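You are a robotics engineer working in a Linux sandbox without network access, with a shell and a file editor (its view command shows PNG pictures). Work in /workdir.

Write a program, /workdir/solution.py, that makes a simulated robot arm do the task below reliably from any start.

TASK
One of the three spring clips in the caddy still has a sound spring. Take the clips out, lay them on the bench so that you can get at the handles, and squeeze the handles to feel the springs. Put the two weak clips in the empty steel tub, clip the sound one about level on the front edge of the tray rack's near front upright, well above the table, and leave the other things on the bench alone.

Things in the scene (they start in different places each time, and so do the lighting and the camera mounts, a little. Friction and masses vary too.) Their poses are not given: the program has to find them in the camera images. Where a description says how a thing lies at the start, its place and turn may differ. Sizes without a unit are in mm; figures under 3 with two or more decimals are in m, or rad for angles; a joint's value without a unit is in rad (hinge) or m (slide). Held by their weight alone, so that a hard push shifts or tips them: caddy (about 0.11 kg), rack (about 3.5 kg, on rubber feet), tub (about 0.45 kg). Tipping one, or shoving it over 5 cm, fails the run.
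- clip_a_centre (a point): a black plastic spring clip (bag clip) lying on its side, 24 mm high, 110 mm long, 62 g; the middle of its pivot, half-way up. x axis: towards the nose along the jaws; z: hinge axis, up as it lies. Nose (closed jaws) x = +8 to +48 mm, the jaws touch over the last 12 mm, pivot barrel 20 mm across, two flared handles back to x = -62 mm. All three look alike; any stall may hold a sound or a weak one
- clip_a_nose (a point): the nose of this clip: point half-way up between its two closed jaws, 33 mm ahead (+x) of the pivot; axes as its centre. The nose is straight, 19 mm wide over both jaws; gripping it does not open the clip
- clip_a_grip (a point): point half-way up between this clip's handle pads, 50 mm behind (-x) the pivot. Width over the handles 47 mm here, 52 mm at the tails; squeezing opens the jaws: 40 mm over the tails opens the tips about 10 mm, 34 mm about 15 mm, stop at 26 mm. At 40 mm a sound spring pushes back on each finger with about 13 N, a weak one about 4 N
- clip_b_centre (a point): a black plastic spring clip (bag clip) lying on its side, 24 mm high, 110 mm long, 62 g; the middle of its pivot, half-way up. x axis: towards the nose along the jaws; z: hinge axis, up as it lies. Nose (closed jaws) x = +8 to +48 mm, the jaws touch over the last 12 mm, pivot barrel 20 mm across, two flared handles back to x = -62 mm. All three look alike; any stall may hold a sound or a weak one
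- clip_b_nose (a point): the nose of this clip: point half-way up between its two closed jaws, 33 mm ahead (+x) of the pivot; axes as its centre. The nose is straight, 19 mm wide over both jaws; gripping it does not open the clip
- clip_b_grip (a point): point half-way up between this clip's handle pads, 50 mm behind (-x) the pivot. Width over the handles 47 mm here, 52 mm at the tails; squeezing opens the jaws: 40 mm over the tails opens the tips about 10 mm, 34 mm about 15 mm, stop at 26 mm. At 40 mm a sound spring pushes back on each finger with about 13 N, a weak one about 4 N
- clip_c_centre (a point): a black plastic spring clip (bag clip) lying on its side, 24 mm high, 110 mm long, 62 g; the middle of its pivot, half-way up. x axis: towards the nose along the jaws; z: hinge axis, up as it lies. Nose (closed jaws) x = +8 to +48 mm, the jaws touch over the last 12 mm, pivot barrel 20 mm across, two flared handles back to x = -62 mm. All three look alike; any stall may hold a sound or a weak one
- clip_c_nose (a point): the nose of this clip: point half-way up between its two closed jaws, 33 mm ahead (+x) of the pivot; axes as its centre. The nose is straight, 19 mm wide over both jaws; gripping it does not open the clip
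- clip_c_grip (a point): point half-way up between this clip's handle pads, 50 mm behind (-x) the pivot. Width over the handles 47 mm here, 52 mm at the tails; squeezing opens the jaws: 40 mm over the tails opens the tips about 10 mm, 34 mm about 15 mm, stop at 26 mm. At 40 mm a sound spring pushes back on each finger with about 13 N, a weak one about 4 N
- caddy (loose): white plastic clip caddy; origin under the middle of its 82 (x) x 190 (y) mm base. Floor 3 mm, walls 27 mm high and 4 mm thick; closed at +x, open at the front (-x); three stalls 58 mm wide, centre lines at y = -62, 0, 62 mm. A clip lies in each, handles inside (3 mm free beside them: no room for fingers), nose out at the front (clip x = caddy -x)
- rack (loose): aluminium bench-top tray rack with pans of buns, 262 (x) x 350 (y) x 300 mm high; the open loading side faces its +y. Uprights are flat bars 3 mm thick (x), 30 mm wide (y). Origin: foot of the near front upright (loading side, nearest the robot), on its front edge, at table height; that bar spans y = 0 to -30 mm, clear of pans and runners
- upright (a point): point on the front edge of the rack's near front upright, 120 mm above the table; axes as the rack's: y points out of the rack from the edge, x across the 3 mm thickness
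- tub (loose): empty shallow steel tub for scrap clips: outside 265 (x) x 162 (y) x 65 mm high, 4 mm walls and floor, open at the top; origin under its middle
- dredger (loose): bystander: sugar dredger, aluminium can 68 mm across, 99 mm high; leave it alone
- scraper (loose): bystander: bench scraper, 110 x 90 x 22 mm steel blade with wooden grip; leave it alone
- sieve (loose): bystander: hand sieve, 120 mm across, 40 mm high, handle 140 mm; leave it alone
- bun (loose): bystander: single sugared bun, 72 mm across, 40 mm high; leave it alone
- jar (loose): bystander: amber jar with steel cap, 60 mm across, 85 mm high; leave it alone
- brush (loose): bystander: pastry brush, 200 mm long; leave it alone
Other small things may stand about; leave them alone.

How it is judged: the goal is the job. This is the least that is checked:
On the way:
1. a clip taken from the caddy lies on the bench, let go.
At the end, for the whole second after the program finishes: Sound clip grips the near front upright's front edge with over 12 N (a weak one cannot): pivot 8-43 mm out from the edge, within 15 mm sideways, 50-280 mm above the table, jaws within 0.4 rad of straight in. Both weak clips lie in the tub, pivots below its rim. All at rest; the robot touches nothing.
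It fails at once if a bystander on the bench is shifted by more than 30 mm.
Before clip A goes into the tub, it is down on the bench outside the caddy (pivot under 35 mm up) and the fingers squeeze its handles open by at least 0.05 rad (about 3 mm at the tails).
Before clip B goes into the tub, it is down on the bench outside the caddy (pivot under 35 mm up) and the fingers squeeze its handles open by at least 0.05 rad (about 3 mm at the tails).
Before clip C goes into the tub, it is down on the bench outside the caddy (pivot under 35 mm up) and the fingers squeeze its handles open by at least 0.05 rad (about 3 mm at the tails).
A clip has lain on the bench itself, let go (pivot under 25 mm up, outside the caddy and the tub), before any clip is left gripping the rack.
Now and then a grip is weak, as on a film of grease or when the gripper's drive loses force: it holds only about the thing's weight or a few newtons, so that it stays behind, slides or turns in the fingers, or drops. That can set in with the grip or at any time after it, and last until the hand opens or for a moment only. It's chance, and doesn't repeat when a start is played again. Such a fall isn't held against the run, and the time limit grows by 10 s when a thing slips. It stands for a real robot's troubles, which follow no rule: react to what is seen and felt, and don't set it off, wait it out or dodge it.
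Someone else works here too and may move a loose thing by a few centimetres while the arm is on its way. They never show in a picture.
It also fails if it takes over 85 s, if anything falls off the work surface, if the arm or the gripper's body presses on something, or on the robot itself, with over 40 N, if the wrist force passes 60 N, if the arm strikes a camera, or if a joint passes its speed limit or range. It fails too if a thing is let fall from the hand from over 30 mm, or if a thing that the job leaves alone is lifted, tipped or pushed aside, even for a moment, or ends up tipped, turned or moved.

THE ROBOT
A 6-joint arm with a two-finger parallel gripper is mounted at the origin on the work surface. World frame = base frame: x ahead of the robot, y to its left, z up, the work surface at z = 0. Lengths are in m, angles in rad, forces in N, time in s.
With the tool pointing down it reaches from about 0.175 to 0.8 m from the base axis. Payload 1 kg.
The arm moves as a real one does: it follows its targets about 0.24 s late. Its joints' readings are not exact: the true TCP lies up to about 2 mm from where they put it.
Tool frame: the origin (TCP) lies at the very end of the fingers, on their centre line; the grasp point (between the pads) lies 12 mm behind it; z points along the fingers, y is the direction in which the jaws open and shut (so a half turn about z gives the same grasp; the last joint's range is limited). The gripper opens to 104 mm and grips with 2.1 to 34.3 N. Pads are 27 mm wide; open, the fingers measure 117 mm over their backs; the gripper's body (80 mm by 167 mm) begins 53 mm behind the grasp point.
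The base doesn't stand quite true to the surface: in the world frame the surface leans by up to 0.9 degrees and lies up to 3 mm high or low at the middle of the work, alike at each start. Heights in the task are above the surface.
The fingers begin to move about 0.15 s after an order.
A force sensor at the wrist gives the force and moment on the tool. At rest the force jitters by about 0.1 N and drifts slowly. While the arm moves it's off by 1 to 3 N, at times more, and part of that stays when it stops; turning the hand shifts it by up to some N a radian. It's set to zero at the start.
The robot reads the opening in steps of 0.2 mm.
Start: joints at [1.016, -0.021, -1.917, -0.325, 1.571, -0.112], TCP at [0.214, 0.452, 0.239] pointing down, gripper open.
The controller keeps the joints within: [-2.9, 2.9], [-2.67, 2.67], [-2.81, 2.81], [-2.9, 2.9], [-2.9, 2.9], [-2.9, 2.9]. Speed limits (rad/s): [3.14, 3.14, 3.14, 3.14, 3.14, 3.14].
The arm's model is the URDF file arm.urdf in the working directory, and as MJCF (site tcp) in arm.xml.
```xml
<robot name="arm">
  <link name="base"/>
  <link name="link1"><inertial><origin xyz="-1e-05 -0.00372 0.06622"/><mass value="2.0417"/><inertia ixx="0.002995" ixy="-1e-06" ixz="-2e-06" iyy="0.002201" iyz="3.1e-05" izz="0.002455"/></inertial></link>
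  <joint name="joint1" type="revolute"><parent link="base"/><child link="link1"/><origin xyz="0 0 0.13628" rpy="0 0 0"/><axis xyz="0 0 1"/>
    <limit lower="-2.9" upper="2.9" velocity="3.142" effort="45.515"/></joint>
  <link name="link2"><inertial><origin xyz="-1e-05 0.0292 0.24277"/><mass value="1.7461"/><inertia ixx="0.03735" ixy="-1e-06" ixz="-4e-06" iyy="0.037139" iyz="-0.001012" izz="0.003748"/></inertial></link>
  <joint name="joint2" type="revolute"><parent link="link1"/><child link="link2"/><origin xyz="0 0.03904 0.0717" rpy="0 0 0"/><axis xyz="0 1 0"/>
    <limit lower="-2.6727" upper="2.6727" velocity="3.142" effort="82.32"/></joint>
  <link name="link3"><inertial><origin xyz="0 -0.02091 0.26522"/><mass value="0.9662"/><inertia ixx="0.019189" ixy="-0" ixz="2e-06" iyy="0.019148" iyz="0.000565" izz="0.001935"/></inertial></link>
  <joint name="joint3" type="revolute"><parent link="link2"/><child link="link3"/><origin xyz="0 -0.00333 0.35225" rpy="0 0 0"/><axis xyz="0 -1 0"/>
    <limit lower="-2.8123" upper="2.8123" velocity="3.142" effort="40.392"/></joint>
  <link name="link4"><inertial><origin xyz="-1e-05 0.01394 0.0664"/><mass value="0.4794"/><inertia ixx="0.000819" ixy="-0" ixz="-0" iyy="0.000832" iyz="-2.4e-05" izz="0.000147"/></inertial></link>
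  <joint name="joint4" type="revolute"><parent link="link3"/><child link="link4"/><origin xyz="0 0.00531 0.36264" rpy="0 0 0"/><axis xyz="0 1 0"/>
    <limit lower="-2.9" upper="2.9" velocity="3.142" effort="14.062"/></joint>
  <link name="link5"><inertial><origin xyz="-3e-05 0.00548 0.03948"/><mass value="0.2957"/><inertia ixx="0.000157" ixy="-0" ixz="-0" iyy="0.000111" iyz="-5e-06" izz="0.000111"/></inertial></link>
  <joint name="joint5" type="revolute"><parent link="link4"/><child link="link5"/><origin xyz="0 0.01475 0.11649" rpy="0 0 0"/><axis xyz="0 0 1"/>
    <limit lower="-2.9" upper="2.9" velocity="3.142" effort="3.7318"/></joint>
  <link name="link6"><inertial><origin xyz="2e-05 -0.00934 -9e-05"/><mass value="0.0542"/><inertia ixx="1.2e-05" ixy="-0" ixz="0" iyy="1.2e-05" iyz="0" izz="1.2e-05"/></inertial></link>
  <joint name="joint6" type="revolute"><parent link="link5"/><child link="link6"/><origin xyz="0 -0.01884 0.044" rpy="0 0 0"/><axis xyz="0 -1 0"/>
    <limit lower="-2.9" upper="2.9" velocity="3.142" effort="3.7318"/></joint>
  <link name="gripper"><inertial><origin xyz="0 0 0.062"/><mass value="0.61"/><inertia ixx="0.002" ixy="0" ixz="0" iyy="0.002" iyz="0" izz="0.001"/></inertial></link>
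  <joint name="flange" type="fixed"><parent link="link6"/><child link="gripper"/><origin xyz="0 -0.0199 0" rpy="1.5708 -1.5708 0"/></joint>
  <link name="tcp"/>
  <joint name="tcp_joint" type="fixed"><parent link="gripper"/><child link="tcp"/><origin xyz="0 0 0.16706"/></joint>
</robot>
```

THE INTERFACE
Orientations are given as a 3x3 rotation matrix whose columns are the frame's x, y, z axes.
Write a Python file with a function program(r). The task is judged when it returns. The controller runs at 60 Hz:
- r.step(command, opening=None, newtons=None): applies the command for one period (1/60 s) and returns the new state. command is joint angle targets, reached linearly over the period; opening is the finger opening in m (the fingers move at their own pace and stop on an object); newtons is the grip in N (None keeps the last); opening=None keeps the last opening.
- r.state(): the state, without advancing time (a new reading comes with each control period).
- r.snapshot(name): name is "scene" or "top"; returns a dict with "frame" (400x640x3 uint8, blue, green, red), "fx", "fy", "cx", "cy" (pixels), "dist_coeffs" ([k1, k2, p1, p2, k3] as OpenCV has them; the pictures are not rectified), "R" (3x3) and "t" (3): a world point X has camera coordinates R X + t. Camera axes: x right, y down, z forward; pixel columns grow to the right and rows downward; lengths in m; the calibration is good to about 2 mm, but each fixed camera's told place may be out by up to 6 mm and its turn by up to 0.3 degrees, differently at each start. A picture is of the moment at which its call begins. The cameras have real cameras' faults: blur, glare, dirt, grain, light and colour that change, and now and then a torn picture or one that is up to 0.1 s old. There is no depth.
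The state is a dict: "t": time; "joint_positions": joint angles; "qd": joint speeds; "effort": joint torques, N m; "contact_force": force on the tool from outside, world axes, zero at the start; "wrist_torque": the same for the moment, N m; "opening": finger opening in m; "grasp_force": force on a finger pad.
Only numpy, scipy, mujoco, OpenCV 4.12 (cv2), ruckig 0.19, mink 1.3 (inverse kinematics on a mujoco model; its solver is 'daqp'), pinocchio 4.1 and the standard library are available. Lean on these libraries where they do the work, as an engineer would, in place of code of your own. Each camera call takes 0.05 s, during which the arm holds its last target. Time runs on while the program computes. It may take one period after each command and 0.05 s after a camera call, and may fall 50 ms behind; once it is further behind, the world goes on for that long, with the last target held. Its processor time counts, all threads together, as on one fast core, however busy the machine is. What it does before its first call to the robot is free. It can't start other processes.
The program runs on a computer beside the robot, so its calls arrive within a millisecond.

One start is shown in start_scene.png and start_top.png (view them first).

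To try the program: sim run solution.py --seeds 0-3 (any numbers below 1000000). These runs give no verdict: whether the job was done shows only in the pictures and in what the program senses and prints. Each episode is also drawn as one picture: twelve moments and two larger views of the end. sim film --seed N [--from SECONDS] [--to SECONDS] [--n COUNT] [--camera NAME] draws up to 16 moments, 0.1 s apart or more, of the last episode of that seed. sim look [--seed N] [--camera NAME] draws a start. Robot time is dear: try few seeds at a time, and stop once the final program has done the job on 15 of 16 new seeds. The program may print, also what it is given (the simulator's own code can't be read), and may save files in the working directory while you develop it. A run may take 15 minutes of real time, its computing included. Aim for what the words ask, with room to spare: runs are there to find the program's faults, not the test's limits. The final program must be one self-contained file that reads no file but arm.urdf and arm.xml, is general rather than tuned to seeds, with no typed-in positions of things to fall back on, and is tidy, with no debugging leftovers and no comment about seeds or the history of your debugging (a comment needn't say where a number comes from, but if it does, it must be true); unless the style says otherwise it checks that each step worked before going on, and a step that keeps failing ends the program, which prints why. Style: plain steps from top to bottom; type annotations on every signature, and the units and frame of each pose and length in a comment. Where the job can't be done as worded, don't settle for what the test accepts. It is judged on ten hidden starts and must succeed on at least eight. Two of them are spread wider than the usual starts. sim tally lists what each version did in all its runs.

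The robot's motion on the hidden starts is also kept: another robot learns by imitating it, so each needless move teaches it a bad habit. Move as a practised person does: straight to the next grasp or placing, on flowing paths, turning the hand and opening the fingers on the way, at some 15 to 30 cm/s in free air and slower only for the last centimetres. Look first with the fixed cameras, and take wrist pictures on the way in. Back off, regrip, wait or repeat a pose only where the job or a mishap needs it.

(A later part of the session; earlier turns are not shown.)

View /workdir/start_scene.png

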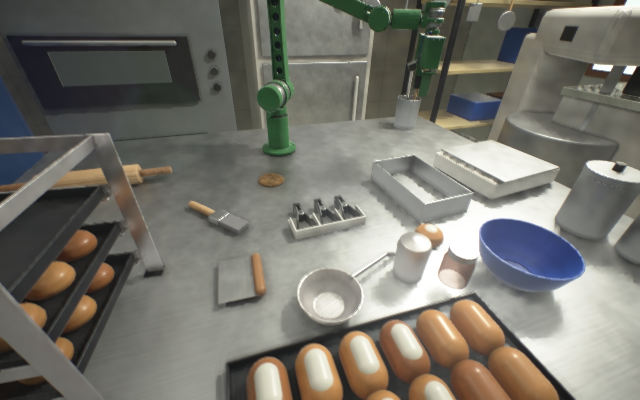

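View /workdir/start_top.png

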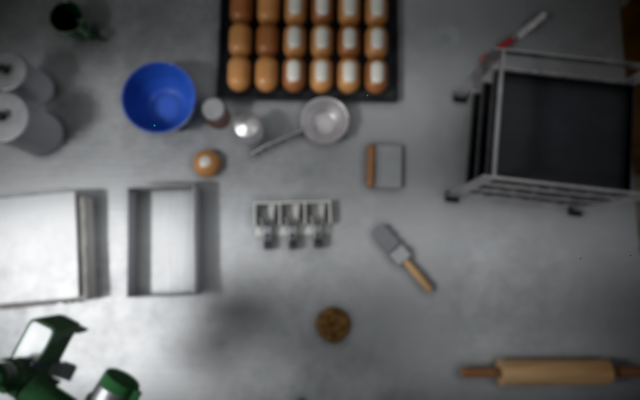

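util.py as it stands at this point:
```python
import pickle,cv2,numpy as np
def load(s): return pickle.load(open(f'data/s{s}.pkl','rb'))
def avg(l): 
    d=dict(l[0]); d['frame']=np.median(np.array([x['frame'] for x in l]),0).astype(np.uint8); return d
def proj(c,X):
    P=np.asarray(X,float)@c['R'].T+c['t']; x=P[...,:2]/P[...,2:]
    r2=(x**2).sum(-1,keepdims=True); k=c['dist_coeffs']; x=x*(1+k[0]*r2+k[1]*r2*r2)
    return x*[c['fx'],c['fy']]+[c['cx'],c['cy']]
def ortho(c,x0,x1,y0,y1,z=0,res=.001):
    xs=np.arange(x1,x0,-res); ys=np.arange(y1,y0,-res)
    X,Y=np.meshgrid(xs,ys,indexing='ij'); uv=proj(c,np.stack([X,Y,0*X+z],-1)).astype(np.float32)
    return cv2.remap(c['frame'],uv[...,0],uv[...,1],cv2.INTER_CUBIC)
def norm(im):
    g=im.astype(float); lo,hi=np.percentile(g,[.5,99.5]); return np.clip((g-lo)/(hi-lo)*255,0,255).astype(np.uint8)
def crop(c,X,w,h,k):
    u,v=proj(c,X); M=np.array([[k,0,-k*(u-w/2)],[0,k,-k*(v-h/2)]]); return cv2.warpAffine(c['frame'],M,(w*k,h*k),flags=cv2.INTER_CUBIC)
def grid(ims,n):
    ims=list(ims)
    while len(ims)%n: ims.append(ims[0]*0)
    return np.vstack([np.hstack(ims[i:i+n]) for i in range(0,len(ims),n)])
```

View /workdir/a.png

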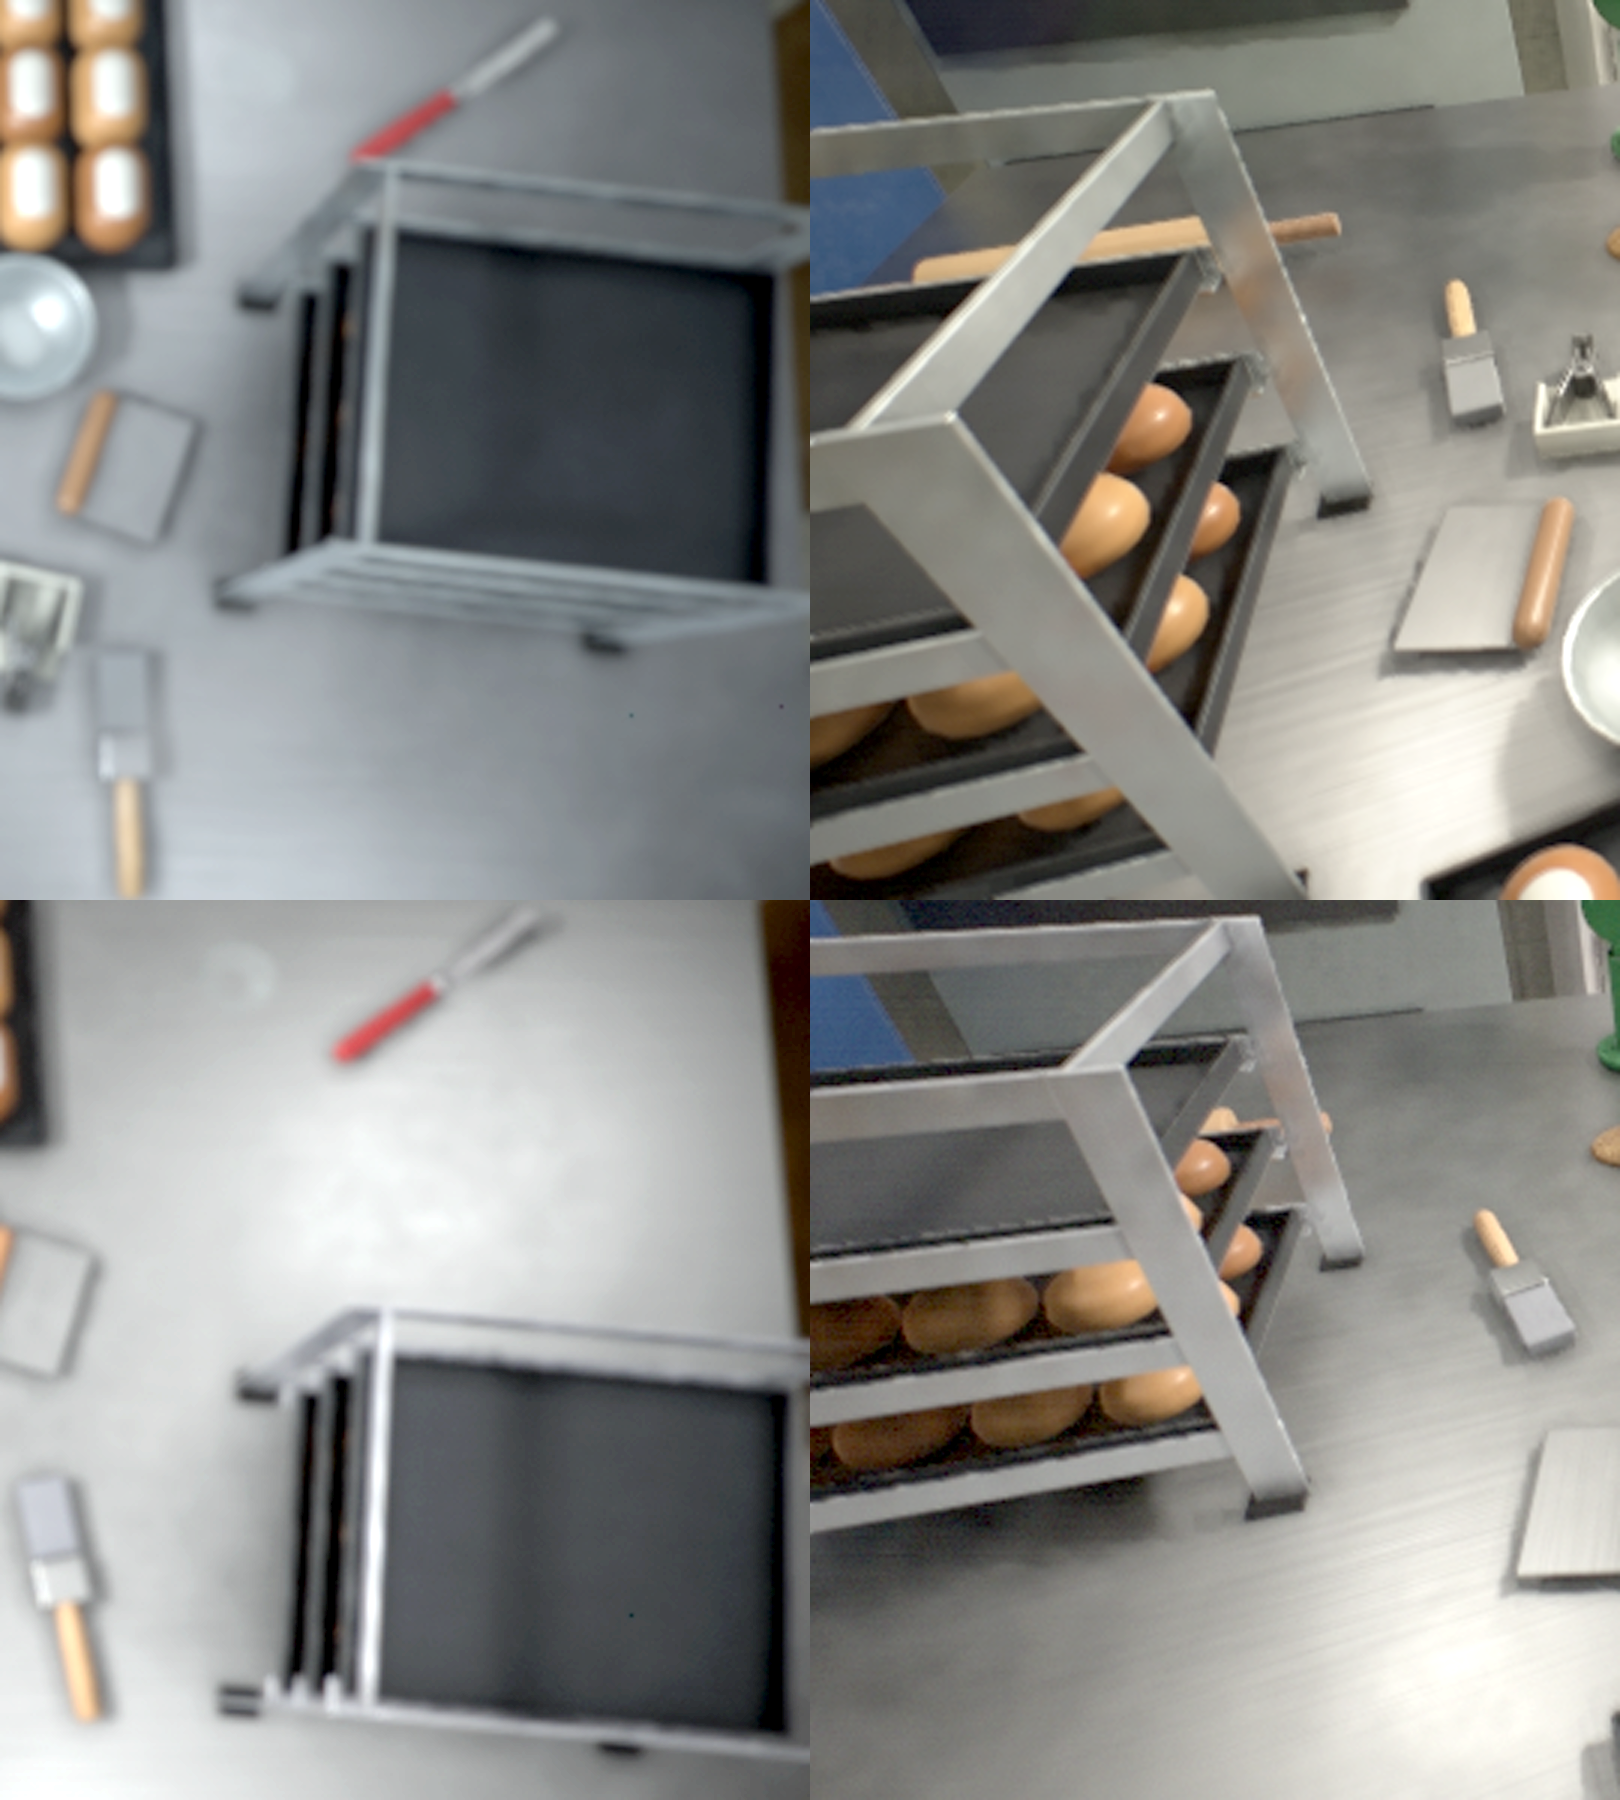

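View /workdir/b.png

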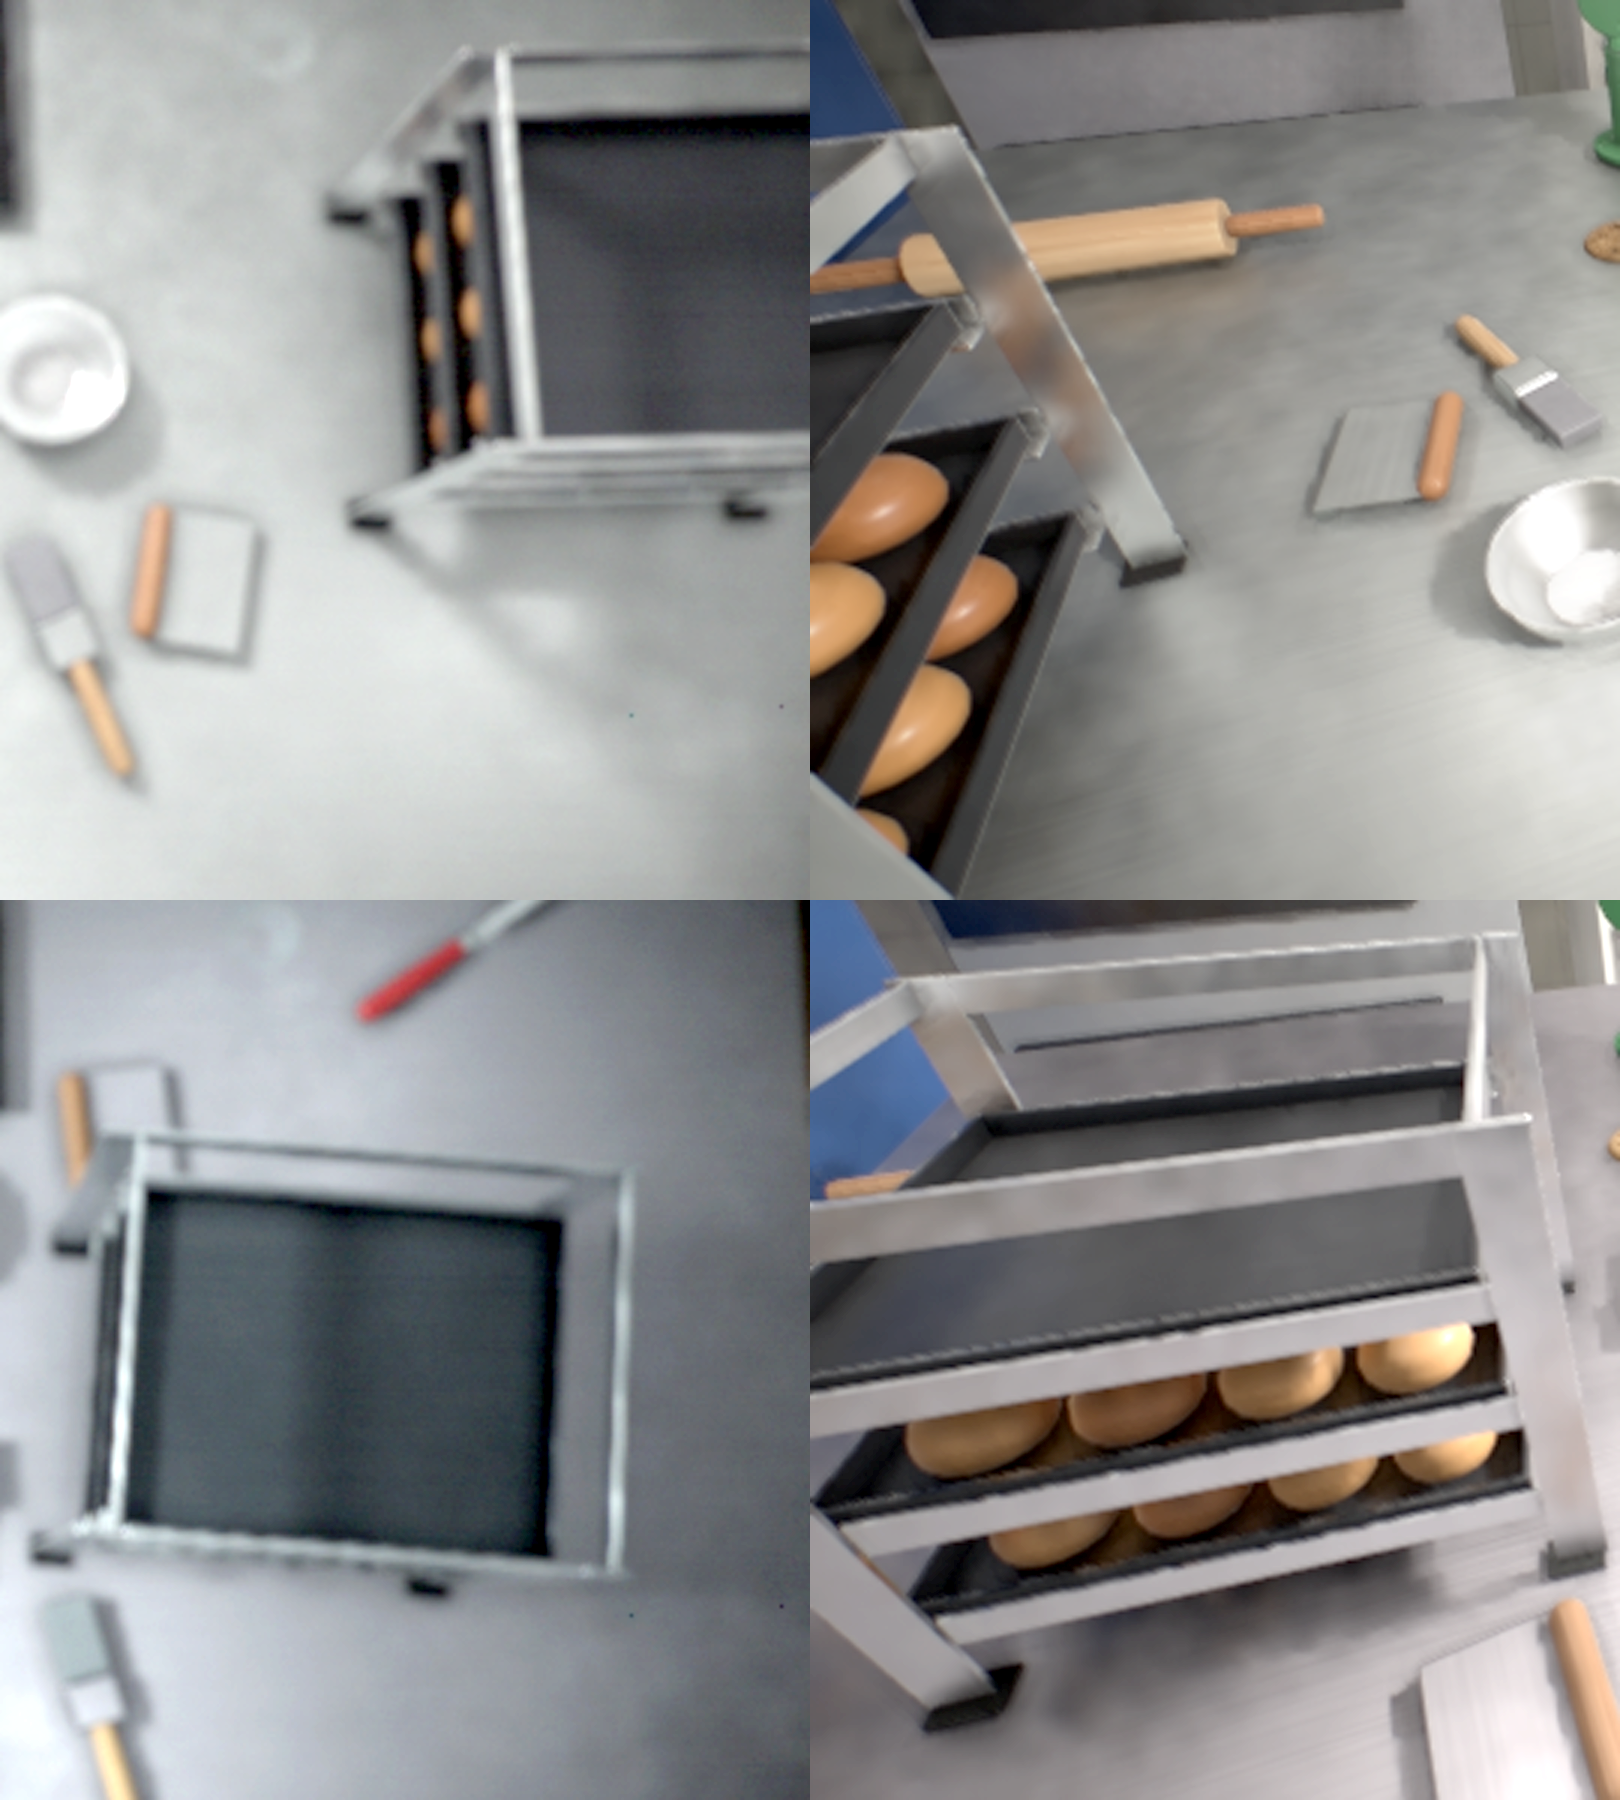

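```bash
cd /workdir; cat > kin.py <<'E'
import numpy as np, mujoco
from scipy.spatial.transform import Rotation as Rot
m=mujoco.MjModel.from_xml_path('arm.xml'); d=mujoco.MjData(m)
def fk(q):
    d.qpos[:]=q; mujoco.mj_kinematics(m,d); mujoco.mj_comPos(m,d); return d.site_xpos[0].copy(), d.site_xmat[0].reshape(3,3).copy()
def ik(p,R,q):
    q=np.array(q,float); J=np.zeros((6,6))
    for _ in range(30):
        p0,R0=fk(q); e=np.r_[p-p0,Rot.from_matrix(R@R0.T).as_rotvec()]
        if abs(e).max()<1e-6: break
        mujoco.mj_jacSite(m,d,J[:3],J[3:],0); q+=np.clip(np.linalg.solve(J.T@J+1e-6*np.eye(6),J.T@e),-.3,.3)
    return q
def down(yaw):
    c,s=np.cos(yaw),np.sin(yaw); return np.array([[c,s,0],[s,-c,0],[0,0,-1.]])
E
python -c "
from kin import *
q=[1.016, -0.021, -1.917, -0.325, 1.571, -0.112]
p,R=fk(q);print(p,R.round(3),d.xpos.round(3))
for y in (-3,-2,-1,0,1,2,3): print(y,ik(np.array([.4,0,.02]),down(y),q).round(2))
from util import *
ims=[]
for s in (5,9,10,13):
    dd=load(s); ims.append(cv2.resize(avg(dd['scene'])['frame'][0:130,370:470],None,fx=5,fy=5,interpolation=cv2.INTER_CUBIC))
for s in (0,3,17,18):
    dd=load(s); ims.append(cv2.resize(avg(dd['top'])['frame'][270:400,0:100],None,fx=5,fy=5,interpolation=cv2.INTER_CUBIC))
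cv2.imwrite('a.png',grid(ims,4))
cv2.imwrite('b.png',ortho(avg(load(10)['top']),.1,.9,-.7,.6))
"
```

View /workdir/a.png

View /workdir/b.png

```text
[0.21419713 0.45158543 0.23845552] [[ 0.428  0.904 -0.   ]
 [ 0.904 -0.428 -0.   ]
 [-0.    -0.    -1.   ]] [[ 0.     0.     0.   ]
 [ 0.     0.     0.136]
 [-0.033  0.021  0.208]
 [-0.034  0.013  0.56 ]
 [ 0.142  0.307  0.444]
 [ 0.191  0.414  0.444]
 [ 0.214  0.452  0.425]
 [ 0.214  0.452  0.406]]
-3 [-0.14  0.22 -2.47 -1.12  1.57 -3.42]
-2 [-0.14  0.22 -2.47 -1.12  1.57  1.86]
-1 [-0.14  0.22 -2.47 -1.12  1.57  0.86]
0 [-0.14  0.22 -2.47 -1.12  1.57 -0.14]
1 [-0.14  0.22 -2.47 -1.12  1.57 -1.14]
2 [-0.14  0.22 -2.47 -1.12  1.57 -2.14]
3 [-0.14  0.22 -2.47 -1.12  1.57 -3.14]
```

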